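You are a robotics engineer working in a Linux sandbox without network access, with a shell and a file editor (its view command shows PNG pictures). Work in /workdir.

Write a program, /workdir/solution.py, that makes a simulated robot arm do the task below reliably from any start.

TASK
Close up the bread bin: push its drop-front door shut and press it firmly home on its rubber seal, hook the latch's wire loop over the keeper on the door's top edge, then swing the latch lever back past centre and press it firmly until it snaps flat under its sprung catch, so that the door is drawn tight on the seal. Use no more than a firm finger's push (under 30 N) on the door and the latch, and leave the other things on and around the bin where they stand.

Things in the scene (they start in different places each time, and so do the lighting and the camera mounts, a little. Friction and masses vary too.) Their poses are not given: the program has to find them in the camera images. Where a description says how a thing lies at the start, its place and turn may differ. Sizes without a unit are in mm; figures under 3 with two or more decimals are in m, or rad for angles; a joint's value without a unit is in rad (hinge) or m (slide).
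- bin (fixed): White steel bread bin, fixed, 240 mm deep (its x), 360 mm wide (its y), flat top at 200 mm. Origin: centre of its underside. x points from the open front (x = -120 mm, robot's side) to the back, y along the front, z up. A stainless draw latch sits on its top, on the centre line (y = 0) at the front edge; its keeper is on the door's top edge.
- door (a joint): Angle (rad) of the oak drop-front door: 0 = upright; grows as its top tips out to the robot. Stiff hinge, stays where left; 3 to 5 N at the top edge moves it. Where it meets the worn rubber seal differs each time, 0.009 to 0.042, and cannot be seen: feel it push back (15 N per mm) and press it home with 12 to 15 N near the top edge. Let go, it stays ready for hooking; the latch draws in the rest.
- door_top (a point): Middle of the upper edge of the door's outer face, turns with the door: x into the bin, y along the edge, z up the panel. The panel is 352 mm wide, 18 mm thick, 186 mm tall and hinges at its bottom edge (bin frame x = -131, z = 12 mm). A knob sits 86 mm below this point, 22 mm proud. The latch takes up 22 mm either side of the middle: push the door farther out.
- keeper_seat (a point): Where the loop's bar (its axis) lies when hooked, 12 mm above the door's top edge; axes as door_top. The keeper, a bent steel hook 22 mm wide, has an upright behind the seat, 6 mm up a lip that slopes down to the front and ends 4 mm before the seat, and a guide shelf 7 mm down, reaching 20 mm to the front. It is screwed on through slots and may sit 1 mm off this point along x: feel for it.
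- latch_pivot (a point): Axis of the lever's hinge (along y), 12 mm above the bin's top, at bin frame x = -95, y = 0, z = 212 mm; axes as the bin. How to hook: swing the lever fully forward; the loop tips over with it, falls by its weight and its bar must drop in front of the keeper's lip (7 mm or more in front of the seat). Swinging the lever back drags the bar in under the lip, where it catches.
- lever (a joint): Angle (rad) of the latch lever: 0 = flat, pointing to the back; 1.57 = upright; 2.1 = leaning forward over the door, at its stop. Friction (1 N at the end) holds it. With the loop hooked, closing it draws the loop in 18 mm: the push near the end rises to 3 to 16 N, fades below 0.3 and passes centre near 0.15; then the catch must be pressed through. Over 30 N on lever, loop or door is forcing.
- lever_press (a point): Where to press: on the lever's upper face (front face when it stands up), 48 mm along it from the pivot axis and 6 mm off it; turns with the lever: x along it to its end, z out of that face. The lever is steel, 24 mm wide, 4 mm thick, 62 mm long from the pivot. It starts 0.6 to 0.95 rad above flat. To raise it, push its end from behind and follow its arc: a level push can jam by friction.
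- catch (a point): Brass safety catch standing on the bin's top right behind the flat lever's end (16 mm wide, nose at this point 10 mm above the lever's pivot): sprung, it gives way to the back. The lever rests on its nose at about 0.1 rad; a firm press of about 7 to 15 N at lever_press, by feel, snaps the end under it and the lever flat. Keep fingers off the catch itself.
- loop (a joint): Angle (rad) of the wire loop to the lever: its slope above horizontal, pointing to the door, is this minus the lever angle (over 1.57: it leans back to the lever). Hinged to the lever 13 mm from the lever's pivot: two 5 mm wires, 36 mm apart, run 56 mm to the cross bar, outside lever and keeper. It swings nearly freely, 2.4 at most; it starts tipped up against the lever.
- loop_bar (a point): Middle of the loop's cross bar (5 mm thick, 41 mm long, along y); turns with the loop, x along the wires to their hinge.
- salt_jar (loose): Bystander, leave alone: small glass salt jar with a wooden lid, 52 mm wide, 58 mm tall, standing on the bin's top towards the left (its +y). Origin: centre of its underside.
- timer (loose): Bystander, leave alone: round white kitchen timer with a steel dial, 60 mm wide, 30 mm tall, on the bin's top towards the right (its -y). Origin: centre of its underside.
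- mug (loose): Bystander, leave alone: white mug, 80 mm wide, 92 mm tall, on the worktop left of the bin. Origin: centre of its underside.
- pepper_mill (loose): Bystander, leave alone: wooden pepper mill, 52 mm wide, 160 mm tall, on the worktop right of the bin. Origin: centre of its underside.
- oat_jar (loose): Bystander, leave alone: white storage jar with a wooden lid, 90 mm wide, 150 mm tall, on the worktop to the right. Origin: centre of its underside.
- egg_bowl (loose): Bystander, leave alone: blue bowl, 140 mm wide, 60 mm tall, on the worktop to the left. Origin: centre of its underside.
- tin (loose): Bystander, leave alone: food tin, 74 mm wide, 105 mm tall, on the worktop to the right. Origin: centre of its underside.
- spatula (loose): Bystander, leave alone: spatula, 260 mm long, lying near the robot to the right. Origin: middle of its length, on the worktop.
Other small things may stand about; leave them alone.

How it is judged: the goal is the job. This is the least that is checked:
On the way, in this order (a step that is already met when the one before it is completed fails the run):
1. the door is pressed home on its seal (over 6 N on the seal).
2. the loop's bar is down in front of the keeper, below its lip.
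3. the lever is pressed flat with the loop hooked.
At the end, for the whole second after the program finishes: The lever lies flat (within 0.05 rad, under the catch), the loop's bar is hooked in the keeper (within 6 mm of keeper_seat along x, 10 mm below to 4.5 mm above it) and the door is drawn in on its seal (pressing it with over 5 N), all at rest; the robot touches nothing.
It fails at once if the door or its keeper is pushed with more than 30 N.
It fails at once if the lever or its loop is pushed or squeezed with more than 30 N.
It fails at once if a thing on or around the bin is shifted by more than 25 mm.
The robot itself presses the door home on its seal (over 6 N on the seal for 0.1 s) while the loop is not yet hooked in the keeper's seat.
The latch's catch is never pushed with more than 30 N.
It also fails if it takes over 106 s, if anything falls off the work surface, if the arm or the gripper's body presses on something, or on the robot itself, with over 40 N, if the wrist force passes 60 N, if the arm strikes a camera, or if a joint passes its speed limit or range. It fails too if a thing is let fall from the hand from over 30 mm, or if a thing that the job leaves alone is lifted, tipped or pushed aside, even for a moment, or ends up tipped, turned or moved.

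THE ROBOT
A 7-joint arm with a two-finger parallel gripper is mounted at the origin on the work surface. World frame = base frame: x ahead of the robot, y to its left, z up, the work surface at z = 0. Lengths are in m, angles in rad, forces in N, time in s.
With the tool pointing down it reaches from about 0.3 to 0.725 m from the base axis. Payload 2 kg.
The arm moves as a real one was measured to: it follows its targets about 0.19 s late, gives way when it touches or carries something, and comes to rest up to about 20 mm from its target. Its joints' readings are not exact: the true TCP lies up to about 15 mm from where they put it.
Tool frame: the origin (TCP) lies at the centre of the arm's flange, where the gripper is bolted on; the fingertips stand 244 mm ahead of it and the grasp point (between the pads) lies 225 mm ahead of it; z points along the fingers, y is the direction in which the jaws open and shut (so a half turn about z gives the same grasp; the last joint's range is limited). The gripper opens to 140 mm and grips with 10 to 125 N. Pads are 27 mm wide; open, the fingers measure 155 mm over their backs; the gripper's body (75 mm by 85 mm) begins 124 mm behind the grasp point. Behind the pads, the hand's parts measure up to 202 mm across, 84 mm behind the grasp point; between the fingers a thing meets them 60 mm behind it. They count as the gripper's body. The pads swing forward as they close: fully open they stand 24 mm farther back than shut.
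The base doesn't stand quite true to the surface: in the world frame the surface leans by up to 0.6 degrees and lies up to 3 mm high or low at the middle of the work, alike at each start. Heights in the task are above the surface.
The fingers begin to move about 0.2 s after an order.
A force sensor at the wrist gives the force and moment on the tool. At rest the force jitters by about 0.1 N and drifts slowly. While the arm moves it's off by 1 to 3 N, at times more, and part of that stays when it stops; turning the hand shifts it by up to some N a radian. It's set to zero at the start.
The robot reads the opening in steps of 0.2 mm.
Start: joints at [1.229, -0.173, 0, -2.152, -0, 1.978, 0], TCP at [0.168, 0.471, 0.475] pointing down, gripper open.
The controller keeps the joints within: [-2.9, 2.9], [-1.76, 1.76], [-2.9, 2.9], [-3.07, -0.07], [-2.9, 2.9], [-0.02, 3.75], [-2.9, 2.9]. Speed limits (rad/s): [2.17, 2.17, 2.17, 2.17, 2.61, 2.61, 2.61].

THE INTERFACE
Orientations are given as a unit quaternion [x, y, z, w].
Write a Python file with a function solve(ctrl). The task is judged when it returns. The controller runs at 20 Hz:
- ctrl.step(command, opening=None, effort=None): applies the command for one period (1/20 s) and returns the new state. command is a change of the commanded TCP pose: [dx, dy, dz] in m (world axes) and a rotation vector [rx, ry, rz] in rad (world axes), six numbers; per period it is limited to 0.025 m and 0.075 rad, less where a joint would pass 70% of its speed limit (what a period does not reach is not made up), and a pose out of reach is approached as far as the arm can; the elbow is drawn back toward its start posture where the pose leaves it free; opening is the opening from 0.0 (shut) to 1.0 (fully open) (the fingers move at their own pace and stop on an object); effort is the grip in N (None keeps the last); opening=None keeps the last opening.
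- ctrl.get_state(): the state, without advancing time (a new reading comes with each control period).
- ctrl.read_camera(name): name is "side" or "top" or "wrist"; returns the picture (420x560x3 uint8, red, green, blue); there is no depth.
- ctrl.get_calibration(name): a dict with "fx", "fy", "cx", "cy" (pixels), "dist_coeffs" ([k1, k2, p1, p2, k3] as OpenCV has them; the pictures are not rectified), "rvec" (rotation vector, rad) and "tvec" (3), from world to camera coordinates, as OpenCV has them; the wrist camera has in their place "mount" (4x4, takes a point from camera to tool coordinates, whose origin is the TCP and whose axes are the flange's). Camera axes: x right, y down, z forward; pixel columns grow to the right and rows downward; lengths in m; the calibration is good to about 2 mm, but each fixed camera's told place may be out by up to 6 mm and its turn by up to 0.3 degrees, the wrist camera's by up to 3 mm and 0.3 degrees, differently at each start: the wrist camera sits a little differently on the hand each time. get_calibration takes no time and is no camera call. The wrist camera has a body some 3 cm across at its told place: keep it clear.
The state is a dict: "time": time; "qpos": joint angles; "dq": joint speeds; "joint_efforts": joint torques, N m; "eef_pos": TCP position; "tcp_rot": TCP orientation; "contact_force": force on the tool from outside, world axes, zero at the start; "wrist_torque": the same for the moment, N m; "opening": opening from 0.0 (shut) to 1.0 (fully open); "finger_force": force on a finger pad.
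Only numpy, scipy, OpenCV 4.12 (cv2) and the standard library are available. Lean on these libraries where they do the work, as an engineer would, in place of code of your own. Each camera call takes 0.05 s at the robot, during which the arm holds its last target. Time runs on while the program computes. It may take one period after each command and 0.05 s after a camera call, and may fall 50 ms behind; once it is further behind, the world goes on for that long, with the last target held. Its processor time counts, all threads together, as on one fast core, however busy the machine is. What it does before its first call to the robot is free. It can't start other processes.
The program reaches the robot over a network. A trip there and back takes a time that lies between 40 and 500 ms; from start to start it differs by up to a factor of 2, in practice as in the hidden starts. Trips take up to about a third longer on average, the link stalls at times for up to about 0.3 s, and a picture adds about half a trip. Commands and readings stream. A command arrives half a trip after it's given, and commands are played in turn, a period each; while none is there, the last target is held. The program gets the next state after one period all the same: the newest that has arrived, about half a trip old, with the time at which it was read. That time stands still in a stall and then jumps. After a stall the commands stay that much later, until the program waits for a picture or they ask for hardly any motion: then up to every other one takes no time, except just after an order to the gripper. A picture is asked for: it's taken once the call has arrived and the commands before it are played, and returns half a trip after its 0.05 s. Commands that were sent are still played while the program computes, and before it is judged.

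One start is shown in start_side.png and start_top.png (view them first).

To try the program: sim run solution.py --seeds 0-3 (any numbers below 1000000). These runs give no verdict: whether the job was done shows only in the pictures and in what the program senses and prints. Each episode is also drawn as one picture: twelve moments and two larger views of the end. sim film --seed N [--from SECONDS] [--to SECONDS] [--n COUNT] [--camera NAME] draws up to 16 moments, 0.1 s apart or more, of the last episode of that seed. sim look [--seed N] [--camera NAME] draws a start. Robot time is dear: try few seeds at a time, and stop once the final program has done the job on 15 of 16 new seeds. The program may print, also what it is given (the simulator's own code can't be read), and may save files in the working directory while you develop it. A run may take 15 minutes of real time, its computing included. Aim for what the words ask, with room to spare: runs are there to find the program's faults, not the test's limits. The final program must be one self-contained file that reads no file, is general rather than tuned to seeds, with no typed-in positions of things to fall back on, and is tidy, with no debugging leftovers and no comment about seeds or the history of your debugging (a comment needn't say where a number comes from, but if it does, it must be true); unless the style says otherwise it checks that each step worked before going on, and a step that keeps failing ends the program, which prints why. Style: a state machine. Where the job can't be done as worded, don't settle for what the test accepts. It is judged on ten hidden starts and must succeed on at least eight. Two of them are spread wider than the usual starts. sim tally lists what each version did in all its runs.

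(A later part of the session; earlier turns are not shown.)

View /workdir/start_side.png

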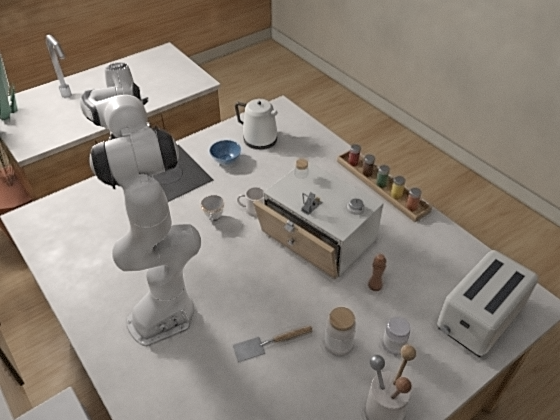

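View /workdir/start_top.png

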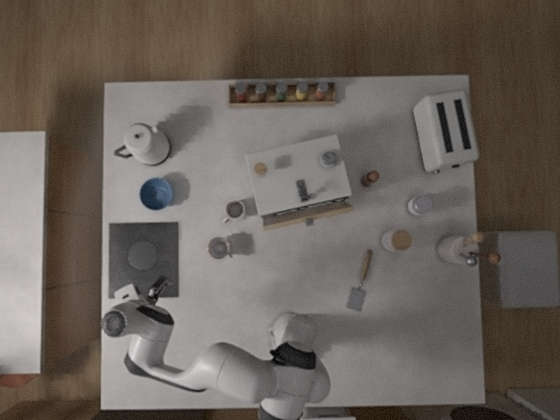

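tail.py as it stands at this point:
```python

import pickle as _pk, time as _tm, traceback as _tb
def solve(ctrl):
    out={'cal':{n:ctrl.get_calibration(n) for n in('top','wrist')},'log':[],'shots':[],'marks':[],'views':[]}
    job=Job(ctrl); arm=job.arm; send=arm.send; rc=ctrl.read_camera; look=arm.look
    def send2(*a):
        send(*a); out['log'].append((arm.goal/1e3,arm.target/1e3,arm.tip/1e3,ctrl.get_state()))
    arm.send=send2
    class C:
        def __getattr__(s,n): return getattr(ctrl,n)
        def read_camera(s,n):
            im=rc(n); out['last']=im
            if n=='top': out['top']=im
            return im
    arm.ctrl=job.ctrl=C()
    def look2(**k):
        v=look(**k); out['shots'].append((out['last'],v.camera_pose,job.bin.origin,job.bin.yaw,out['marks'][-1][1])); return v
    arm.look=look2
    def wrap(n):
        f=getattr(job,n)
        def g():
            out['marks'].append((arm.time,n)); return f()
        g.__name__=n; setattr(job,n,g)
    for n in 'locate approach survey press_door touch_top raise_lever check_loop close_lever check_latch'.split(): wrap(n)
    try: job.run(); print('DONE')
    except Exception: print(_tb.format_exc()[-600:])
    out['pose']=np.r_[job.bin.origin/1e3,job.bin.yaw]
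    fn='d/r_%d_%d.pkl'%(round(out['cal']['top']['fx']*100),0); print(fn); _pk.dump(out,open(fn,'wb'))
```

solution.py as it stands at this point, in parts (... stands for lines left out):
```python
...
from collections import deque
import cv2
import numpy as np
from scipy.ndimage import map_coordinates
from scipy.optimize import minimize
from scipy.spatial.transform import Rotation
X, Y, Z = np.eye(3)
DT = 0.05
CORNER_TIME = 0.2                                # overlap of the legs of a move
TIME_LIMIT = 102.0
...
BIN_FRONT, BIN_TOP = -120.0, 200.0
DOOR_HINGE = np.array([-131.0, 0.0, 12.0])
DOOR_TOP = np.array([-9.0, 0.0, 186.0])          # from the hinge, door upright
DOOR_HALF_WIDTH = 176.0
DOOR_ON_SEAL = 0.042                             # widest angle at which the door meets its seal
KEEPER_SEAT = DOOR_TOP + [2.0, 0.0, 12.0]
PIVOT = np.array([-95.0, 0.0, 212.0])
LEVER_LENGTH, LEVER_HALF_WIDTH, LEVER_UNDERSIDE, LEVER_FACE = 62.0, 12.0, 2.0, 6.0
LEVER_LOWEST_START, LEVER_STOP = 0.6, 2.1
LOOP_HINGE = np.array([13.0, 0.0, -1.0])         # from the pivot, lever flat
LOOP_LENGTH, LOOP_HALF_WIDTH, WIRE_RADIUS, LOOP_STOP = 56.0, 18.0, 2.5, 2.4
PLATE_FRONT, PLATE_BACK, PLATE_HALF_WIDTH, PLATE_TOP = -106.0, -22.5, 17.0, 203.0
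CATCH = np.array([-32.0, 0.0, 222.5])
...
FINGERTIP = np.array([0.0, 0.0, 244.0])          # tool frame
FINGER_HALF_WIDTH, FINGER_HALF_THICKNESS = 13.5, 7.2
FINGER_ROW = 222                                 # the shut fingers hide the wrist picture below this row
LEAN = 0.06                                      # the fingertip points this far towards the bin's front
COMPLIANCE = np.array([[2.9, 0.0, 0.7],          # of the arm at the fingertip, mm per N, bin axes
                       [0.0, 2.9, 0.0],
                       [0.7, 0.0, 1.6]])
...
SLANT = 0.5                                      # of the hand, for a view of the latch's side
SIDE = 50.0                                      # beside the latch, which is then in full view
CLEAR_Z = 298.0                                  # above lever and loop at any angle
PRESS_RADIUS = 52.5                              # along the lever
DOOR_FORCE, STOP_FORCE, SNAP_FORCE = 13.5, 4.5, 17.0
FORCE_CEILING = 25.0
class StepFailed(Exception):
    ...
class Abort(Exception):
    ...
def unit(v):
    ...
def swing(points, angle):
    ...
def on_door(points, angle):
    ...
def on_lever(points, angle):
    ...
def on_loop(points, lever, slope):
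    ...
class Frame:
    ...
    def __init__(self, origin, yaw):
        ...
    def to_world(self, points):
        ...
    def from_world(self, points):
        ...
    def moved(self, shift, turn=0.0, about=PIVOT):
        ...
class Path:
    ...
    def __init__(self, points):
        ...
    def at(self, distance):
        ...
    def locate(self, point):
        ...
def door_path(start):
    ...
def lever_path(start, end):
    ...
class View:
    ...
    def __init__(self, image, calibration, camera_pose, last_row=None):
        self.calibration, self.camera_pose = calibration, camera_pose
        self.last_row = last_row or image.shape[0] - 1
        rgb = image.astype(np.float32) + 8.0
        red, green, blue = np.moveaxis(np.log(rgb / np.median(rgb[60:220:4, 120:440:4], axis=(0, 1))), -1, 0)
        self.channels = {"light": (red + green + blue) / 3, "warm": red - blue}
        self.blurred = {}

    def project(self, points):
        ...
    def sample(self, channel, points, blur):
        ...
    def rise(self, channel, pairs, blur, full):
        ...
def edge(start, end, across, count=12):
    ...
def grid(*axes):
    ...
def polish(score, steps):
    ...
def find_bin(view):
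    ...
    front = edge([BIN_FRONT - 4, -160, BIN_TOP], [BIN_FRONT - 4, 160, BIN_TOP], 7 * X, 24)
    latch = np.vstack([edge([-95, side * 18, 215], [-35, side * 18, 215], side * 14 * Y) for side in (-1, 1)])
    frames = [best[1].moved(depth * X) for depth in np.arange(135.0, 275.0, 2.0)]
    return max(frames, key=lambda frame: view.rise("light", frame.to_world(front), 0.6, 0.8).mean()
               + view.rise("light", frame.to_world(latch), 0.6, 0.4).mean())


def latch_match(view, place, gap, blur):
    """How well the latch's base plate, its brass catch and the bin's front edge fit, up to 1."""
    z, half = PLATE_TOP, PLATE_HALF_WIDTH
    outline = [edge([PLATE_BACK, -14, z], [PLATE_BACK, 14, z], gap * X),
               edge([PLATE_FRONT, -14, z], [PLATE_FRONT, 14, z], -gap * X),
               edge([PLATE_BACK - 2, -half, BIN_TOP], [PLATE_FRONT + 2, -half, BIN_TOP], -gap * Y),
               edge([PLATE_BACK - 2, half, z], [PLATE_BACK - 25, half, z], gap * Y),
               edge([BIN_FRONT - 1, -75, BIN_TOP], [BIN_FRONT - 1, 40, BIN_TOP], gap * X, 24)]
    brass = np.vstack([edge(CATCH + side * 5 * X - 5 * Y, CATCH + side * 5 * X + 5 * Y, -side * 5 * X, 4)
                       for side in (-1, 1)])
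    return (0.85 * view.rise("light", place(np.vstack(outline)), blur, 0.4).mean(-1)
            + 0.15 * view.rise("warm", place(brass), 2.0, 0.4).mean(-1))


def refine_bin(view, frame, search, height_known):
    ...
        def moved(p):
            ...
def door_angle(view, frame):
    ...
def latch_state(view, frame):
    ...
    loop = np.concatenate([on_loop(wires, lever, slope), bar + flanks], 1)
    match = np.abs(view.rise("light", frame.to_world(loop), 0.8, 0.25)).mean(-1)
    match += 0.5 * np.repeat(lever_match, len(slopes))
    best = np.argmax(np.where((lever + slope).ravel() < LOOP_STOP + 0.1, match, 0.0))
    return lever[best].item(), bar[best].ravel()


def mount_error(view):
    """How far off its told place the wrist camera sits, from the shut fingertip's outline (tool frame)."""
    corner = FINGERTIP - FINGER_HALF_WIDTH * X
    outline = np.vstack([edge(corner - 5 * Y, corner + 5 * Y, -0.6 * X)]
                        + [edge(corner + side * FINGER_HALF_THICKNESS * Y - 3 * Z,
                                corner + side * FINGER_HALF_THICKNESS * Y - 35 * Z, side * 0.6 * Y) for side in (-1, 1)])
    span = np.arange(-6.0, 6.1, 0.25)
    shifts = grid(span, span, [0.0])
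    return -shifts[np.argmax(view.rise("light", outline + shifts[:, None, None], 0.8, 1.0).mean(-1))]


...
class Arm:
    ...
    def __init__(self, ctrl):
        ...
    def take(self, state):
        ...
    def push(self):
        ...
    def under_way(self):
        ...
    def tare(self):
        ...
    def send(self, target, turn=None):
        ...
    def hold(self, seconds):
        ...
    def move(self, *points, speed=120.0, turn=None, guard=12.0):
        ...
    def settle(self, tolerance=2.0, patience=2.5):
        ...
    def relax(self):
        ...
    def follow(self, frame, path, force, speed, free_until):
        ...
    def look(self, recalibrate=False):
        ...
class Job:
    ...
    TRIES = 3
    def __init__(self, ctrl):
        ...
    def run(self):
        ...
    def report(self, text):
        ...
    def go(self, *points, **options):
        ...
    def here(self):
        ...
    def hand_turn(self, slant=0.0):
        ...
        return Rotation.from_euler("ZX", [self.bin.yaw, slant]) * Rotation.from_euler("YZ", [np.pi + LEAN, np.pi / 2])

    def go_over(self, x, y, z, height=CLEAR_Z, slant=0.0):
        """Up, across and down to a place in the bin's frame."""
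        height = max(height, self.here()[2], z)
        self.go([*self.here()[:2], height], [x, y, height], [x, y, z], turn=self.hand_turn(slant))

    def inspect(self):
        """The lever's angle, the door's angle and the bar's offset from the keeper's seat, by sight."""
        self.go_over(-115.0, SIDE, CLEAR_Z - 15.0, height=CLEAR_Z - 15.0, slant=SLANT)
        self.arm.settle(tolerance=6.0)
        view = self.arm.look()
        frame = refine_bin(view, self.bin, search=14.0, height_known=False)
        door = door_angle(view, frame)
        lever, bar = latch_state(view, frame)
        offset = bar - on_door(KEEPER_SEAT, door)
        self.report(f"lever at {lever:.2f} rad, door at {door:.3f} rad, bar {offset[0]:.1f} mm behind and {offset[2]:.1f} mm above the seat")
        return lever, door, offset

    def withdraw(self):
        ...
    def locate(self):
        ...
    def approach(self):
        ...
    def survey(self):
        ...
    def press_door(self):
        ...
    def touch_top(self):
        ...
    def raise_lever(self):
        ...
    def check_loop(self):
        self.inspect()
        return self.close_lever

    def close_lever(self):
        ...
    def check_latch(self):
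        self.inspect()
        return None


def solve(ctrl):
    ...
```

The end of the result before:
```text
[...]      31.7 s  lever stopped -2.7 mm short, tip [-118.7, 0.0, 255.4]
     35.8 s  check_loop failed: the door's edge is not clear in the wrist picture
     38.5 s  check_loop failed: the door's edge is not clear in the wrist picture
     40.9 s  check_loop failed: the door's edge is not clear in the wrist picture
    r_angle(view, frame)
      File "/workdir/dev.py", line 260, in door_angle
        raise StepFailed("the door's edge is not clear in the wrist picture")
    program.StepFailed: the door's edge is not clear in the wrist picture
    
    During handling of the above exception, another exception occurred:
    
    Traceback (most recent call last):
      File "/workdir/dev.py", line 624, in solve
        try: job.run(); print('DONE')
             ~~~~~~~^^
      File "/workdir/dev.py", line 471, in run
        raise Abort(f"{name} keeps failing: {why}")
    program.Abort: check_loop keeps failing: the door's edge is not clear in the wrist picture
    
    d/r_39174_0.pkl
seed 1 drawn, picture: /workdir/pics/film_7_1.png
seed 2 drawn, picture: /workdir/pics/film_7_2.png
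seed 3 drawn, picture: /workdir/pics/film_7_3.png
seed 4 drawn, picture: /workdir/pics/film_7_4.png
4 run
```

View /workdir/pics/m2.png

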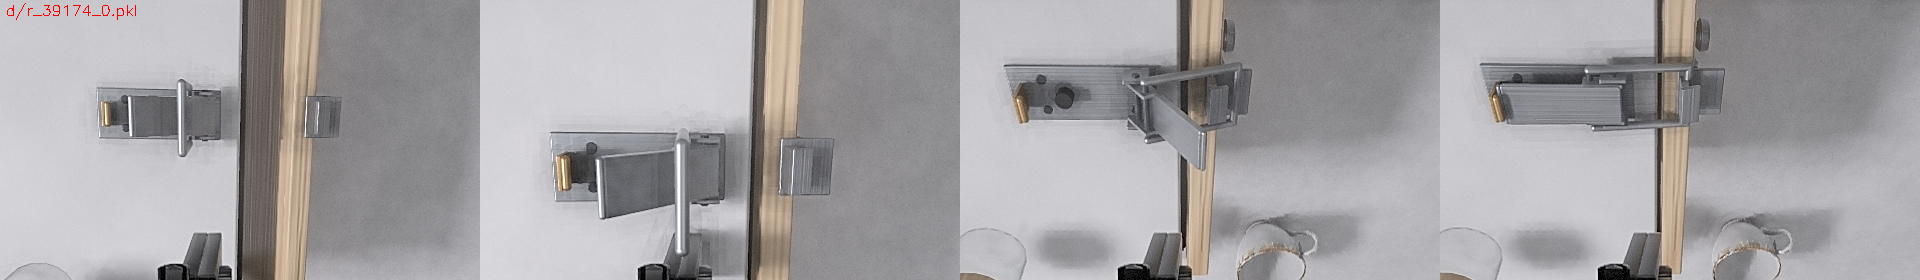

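```bash
cd /workdir; sed -i "s/round(out\['cal'\]\['top'\]\['fx'\]\*100),0/abs(round(out['cal']['top']['tvec'][0]*1e6)),int(arm.time*100)/" tail.py; mv d/r_39174_0.pkl d/r_s1.pkl; sim film --seed 4 --camera wrist --from 5.8 --to 36 --n 16; sim film --seed 3 --camera wrist --from 30 --to 55 --n 8
```

View /workdir/pics/film_7_4.png

View /workdir/pics/film_7_3.png

```text
picture: /workdir/pics/part_0_4.png
picture: /workdir/pics/part_1_3.png
```

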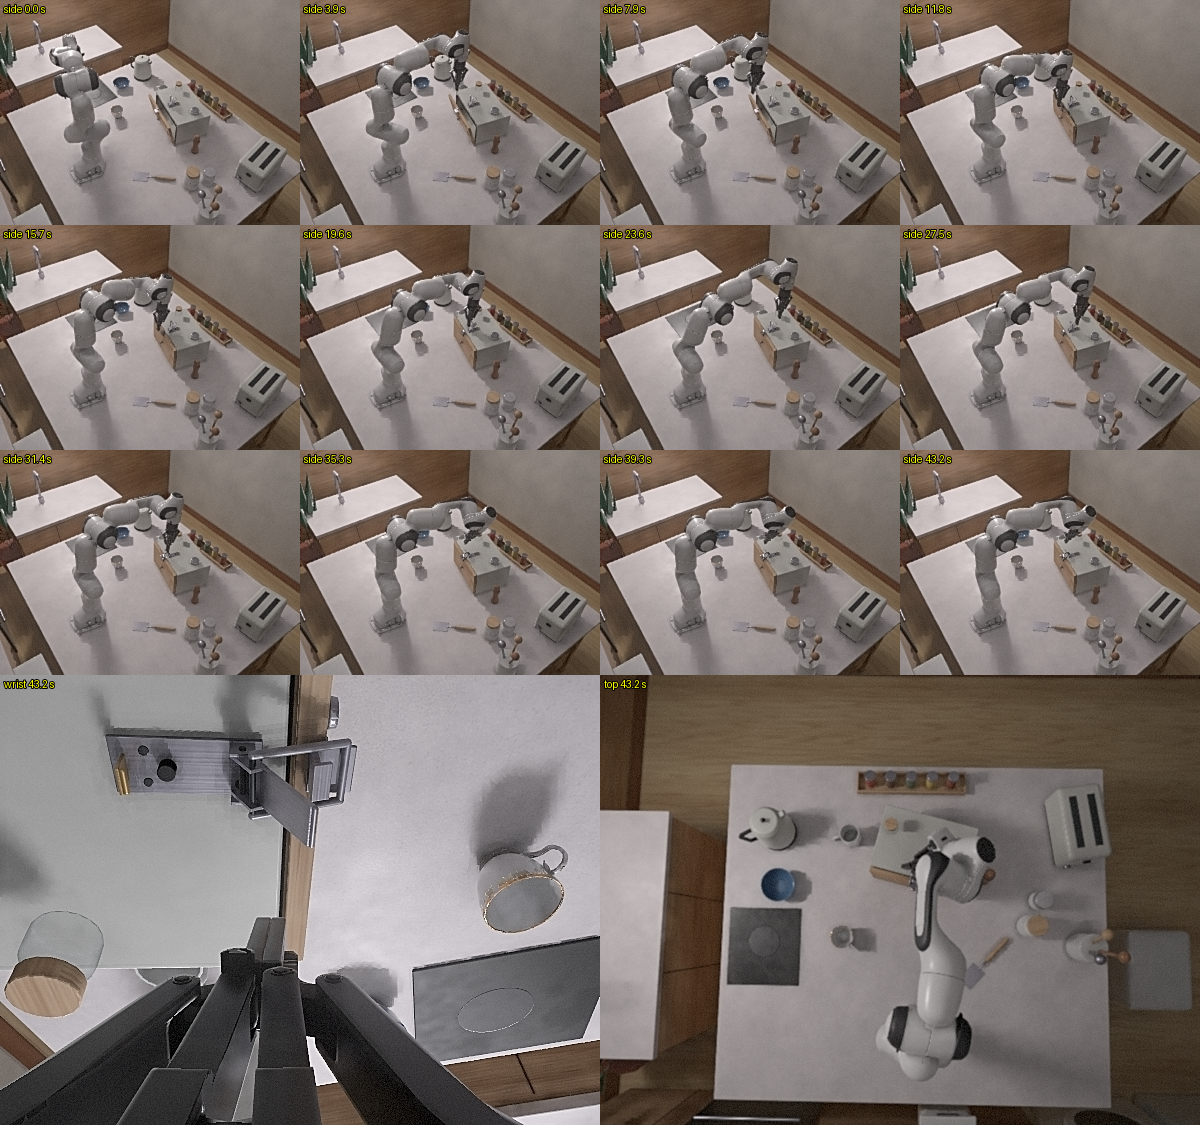

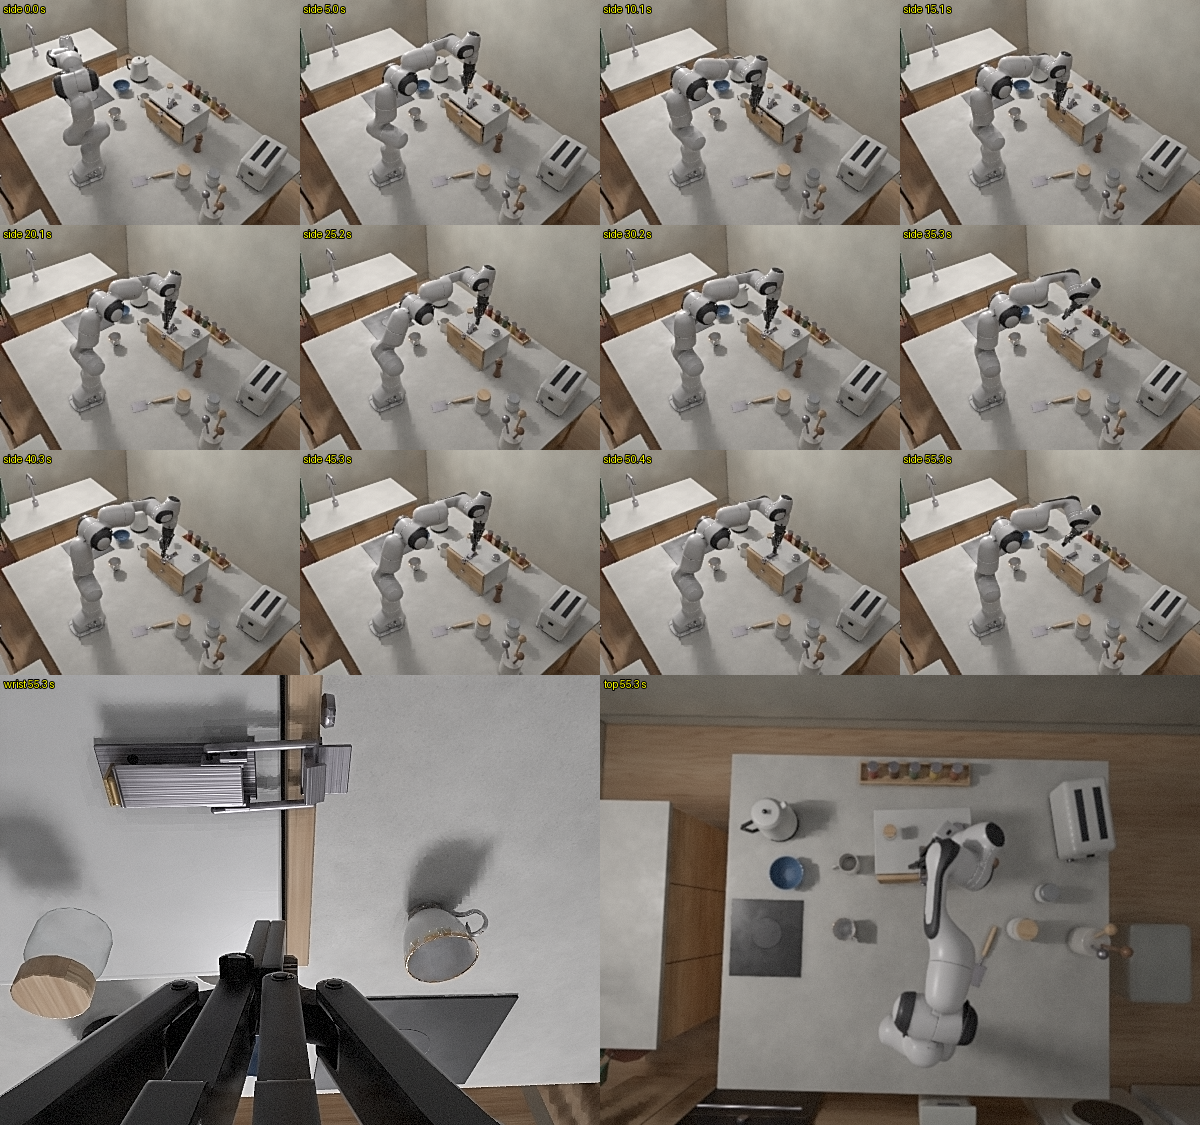

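View /workdir/pics/part_0_4.png

```bash
cd /workdir; cat > ov.py <<'E'
import sys,pickle,numpy as np,cv2,time
from solution import *
def line(im,v,P,k,x0,col):
    u=v.project(P); cv2.polylines(im,[(((u-[x0,0]+.5)*k-.5)*16).astype(np.int32)],False,col,1,cv2.LINE_AA,4)
def overlay(img,v,f,d=None,st=None,k=3,x0=60):
    im=cv2.resize(np.ascontiguousarray(img[:230,x0:x0+320,::-1]),None,fx=k,fy=k,interpolation=cv2.INTER_CUBIC)
    L=lambda P,c=(0,255,0): line(im,v,f.to_world(np.array(P,float)),k,x0,c)
    h=PLATE_HALF_WIDTH
    L([[PLATE_BACK,-h,200],[PLATE_BACK,-h,PLATE_TOP],[PLATE_BACK,h,PLATE_TOP],[PLATE_FRONT,h,PLATE_TOP],[PLATE_FRONT,-h,PLATE_TOP],[PLATE_FRONT,-h,200],[PLATE_BACK,-h,200]])
    L([[-120,-70,200],[-120,90,200]]); L([CATCH-7*Y,CATCH+7*Y])
    if d is not None: L(on_door([DOOR_TOP-70*Y,DOOR_TOP+90*Y],d),(255,0,0)); L(on_door([KEEPER_SEAT-11*Y,KEEPER_SEAT+11*Y],d),(255,0,0))
    if st is not None:
        a,bar=st; L(on_lever([[0,-12,6],[62,-12,6],[62,12,6],[0,12,6]],a),(0,0,255)); H=on_lever(LOOP_HINGE,a); L([H-18*Y,bar-18*Y,bar+18*Y,H+18*Y],(0,255,255))
    return im
if __name__=='__main__':
  rows=[]
  for fn in sys.argv[1:]:
    o=pickle.load(open(fn,'rb')); ims=[]
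    for img,T,org,yaw,nm in o['shots']:
        v=View(img,o['cal']['wrist'],T,FINGER_ROW); f=refine_bin(v,Frame(org,yaw),36 if nm=='survey' else 12,nm=='touch_top'); d=door_angle(v,f); st=latch_state(v,f)
        print(nm,(f.origin-o['pose'][:3]*1e3).round(1),round(f.yaw-o['pose'][3],3),d,st); ims.append(overlay(img,v,f,d,st))
    cv2.imwrite('pics/m.png',np.vstack([np.hstack(ims[:2]),np.hstack(ims[2:4])]))
E
python3 ov.py d/r_s1.pkl
```

View /workdir/pics/m.png

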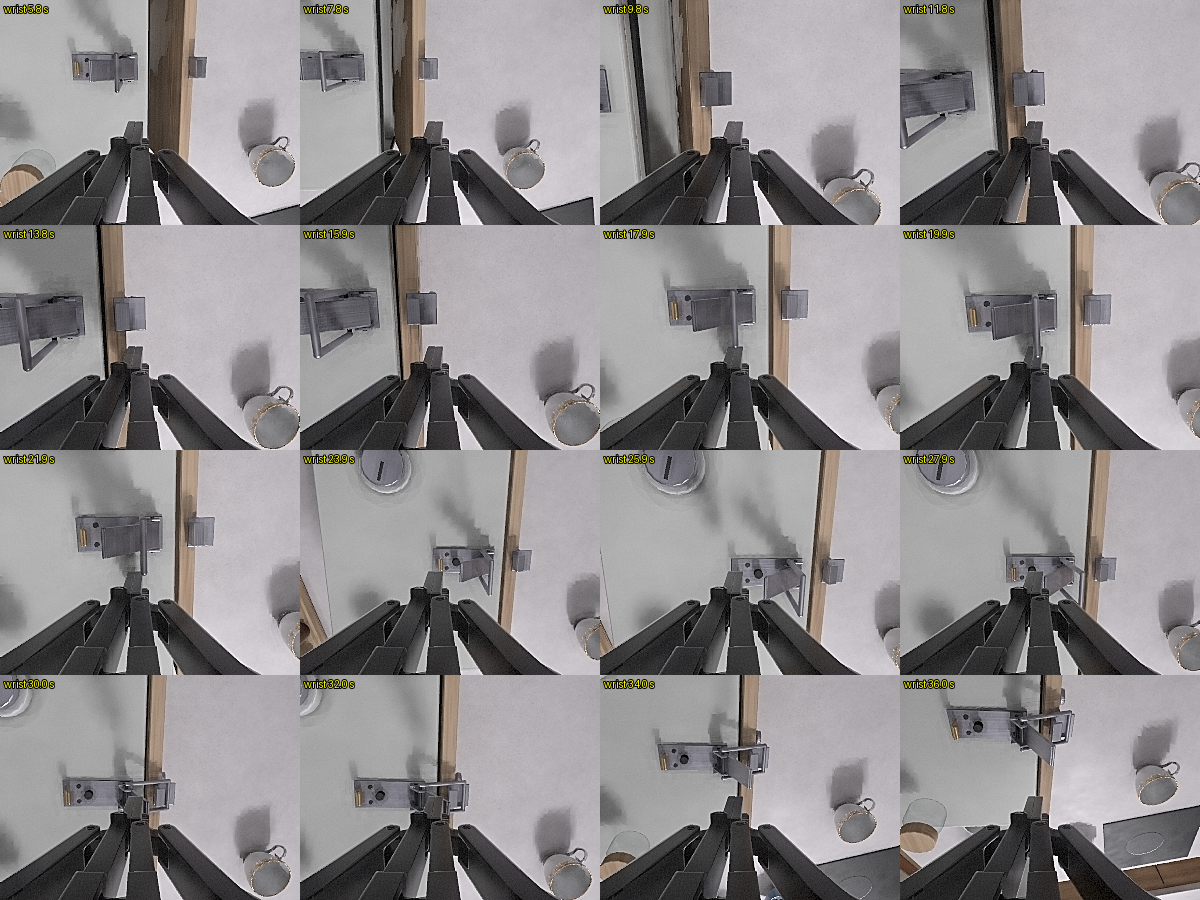

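```text
survey [-0.1 -2.3 -2.2] -0.006 0.1970000000000002 (-0.04, array([-119.42830619,    0.        ,  252.18095327]))
touch_top [0. 0. 0.] 0.0 0.02600000000000005 (0.88, array([-138.74055752,    0.        ,  202.70717712]))
check_loop [-2.9 -2.9 -5. ] -0.015 0.030000000000000054 (2.06, array([-152.63651525,    0.        ,  204.21776161]))
check_latch [-4.1  1.1 -5.7] -0.021 0.015000000000000041 (0.04, array([-135.12759269,    0.        ,  193.90493384]))
```

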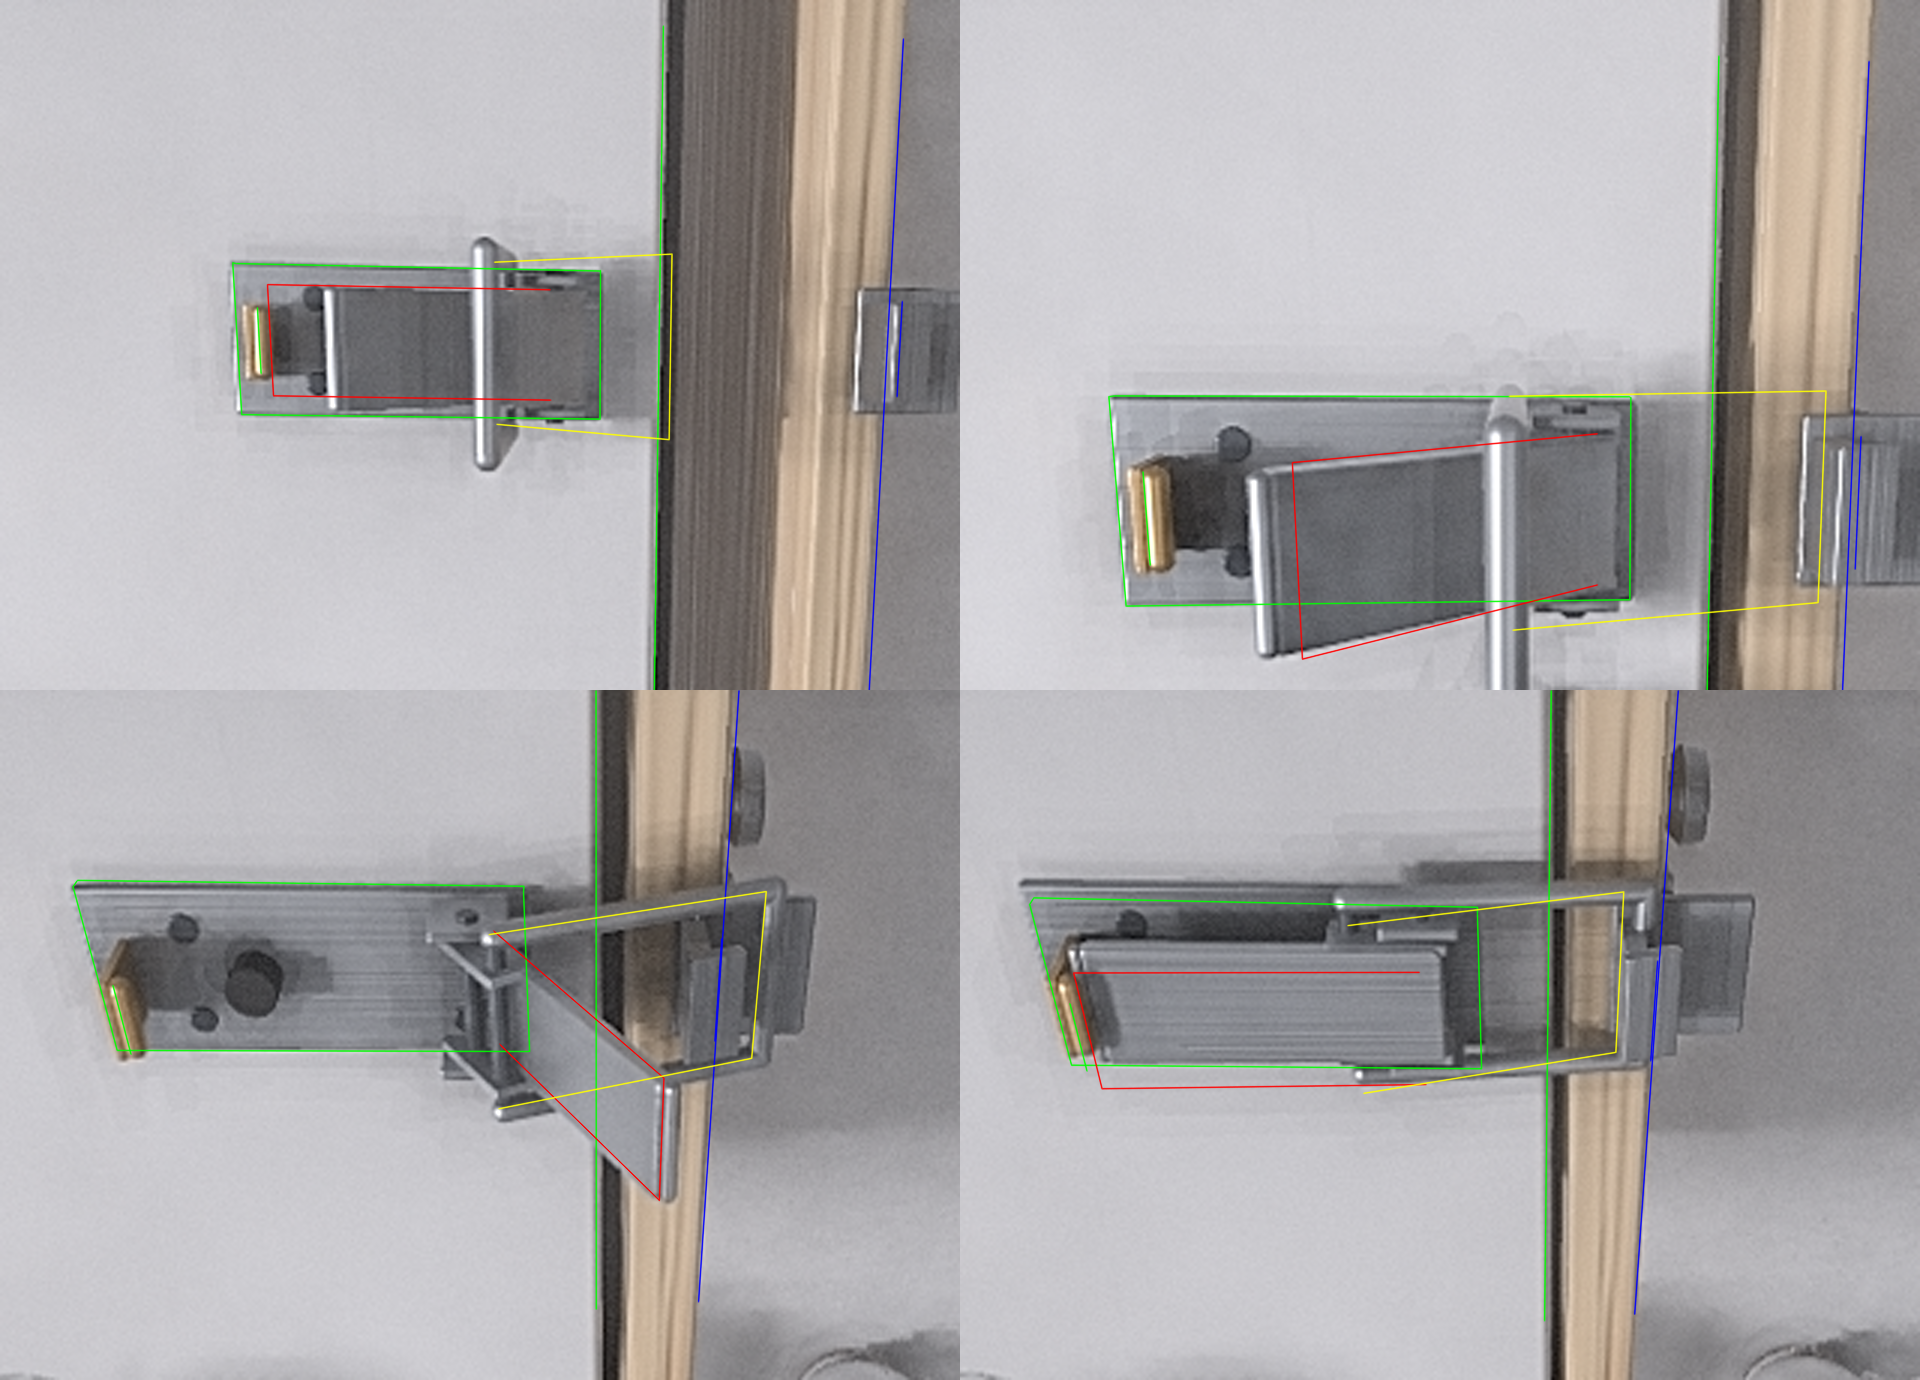

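```bash
cd /workdir; python3 - <<'E'
s=open('solution.py').read()
s=s.replace('''red, green, blue = np.moveaxis''','''red, _, blue = np.moveaxis''').replace('{"light": (red + green + blue) / 3, "warm": red - blue}','{"light": blue, "warm": red - blue}')
a=s.index('def latch_match'); b=s.index('def mount_error')
s=s[:a]+'''def catch_match(view, place):
    """How well a brass-coloured patch lies where `place` puts the catch, up to 1."""
    inner = CATCH + np.array([[0, -4, 0], [0, 4, 0], [0, -4, 0], [0, 4, 0], [0, -5, 0], [0, 5, 0]])
    outward = np.array([[7, 0, 0], [7, 0, 0], [-7, 0, 0], [-7, 0, 0], [0, -7, 0], [0, 7, 0]])
    return view.rise("warm", place(np.stack([inner + outward, inner], 1)), 2.0, 0.8).mean(-1)


def front_match(view, place, gap, blur):
    """How well the white top ends where `place` puts the bin's front edge, up to 1."""
    front = np.vstack([edge([BIN_FRONT - 1, a, BIN_TOP], [BIN_FRONT - 1, b, BIN_TOP], gap * X)
                       for a, b in ((-80, -24), (24, 60))])
    return view.rise("light", place(front), blur, 0.6).mean(-1)


def plate_match(view, place):
    """How well a dark rim lies where `place` puts the latch's base plate, up to 1."""
    z, half, gap = PLATE_TOP, PLATE_HALF_WIDTH, 0.5
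    rim = np.vstack([edge([PLATE_BACK, -14, z], [PLATE_BACK, 14, z], gap * X),
                     edge([PLATE_FRONT, -14, z], [PLATE_FRONT, 14, z], -gap * X, 6),
                     edge([PLATE_BACK - 2, -half, BIN_TOP], [PLATE_BACK - 55, -half, BIN_TOP], -gap * Y),
                     edge([PLATE_BACK - 2, half, z], [PLATE_BACK - 25, half, z], gap * Y, 8)])
    return view.rise("light", place(rim), 0.7, 0.25).mean(-1)


def refine_bin(view, frame, search, height_known):
    """The bin's frame from a wrist picture, looking up to `search` around the given one."""
    def rough(place):
        return catch_match(view, place) + 0.5 * front_match(view, place, 2.0, 2.0)

    def sharp(place):
        return (catch_match(view, place) + front_match(view, place, 0.8, 0.7) + plate_match(view, place)) / 3

    for match, reach, depth, count in ((rough, search, 12.0, int(search) + 1), (sharp, 3.0, 4.0, 13)):
        span = np.linspace(-reach, reach, count)
        shifts = grid(span, span, [0.0] if height_known else [-depth, 0.0, depth])
        start = frame.moved(shifts[np.argmax(match(lambda p: frame.to_world(p + shifts[:, None, None])))])

        def moved(p):
            return start.moved(np.r_[p[:2], p[3:].sum()], p[2])

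        steps = np.array([1.0, 1.0, 0.015] + ([] if height_known else [4.0]))
        change, quality = polish(lambda p: match(moved(p).to_world), steps)
        frame = moved(change)
    if quality < 0.25:
        raise StepFailed(f"the latch is not clear in the wrist picture (match {quality:.2f})")
    return frame


def door_angle(view, frame):
    """The door's angle, from where its top edge ends against the worktop."""
    angles = np.arange(-0.03, 0.75, 0.001)
    rim = np.vstack([edge(DOOR_TOP + a * Y, DOOR_TOP + b * Y, 2.0 * X) for a, b in ((-70, -24), (24, 50))])
    match = view.rise("warm", frame.to_world(on_door(rim, angles[:, None, None])), 1.5, 0.5).mean(-1)
    if match.max() < 0.08:
        raise StepFailed("the door's edge is not clear in the wrist picture")
    return angles[np.argmax(match)]


def loop_bar(view, frame, lever):
    """Where the loop's bar lies, from the wires' outlines and the wood that they hide."""
    slopes = np.arange(-0.5, 0.6, 0.005)

    def along_wires(offset, across):
        pairs = np.vstack([edge([-12, side * LOOP_HALF_WIDTH + offset, 0],
                                [-LOOP_LENGTH, side * LOOP_HALF_WIDTH + offset, 0], across * Y, count)
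                           for side, count in ((-1, 24), (1, 12))])
        return frame.to_world(on_loop(pairs, lever, slopes[:, None, None]))

    match = sum(np.abs(view.rise("light", along_wires(side * WIRE_RADIUS, 0.7), 0.7, 0.25)).mean(-1)
                + 2 * view.rise("warm", along_wires(side * WIRE_RADIUS, side * WIRE_RADIUS), 1.0, 0.25).mean(-1)
                for side in (-1, 1))
    return on_loop(-LOOP_LENGTH * X, lever, slopes[np.argmax(match)])


'''+s[b:]
s=s.replace('def inspect(self):','def inspect(self, lever):').replace("lever, bar = latch_state(view, frame)","bar = loop_bar(view, frame, lever)")
s=s.replace('''        self.inspect()
        return self.close_lever''','''        self.inspect(LEVER_STOP)
        return self.close_lever''').replace('self.inspect()','self.inspect(0.0)')
s=s.replace('self.go_over(-115.0, SIDE, CLEAR_Z - 15.0,','self.go_over(-105.0, 30.0, CLEAR_Z - 15.0,')
open('solution.py','w').write(s)
t=open('ov.py').read()
t=t.replace("st=latch_state(v,f)","a={'check_loop':2.1,'check_latch':0}.get(nm); st=None if a is None else (a,loop_bar(v,f,a))")
t=t.replace(",d,st); ims",",round(d,3),st and (st[1]-on_door(KEEPER_SEAT,d)).round(1),np.round([catch_match(v,f.to_world),front_match(v,f.to_world,.8,.7),plate_match(v,f.to_world)],2)); ims")
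t=t.replace("overlay(img,v,f,d,st))\n    cv2.imwrite('pics/m.png',np.vstack([np.hstack(ims[:2]),np.hstack(ims[2:4])]))","overlay(img,v,f,d,st,K))\n    ims+=[ims[0]*0]*3; rows+=[np.hstack(ims[:2]),np.hstack(ims[2:4])] if K==3 else [np.hstack(ims[:4])]\n  cv2.imwrite('pics/m.png',np.vstack(rows))").replace("  rows=[]","  rows=[]; K=3 if len(sys.argv)<3 else 1.5")
t=t.replace("o=pickle.load(open(fn,'rb')); ims","print(fn); o=pickle.load(open(fn,'rb')); ims")
open('ov.py','w').write(t)
E
python3 ov.py d/r_s1.pkl
```

View /workdir/pics/m.png

```text
d/r_s1.pkl
survey [ 0.3 -2.5 -3.2] -0.011 0.199 None [0.4  0.82 0.44]
touch_top [-0.7  0.1  0. ] 0.007 0.024 None [0.44 0.26 0.67]
check_loop [-1.7 -0.2 -9.8] -0.013 0.043 [-7.   0.  -4.5] [0.46 0.27 0.66]
check_latch [-3.2 -2.6 -5.3] -0.011 0.015 [ 3.1  0.  -3.3] [0.47 0.61 0.57]
```

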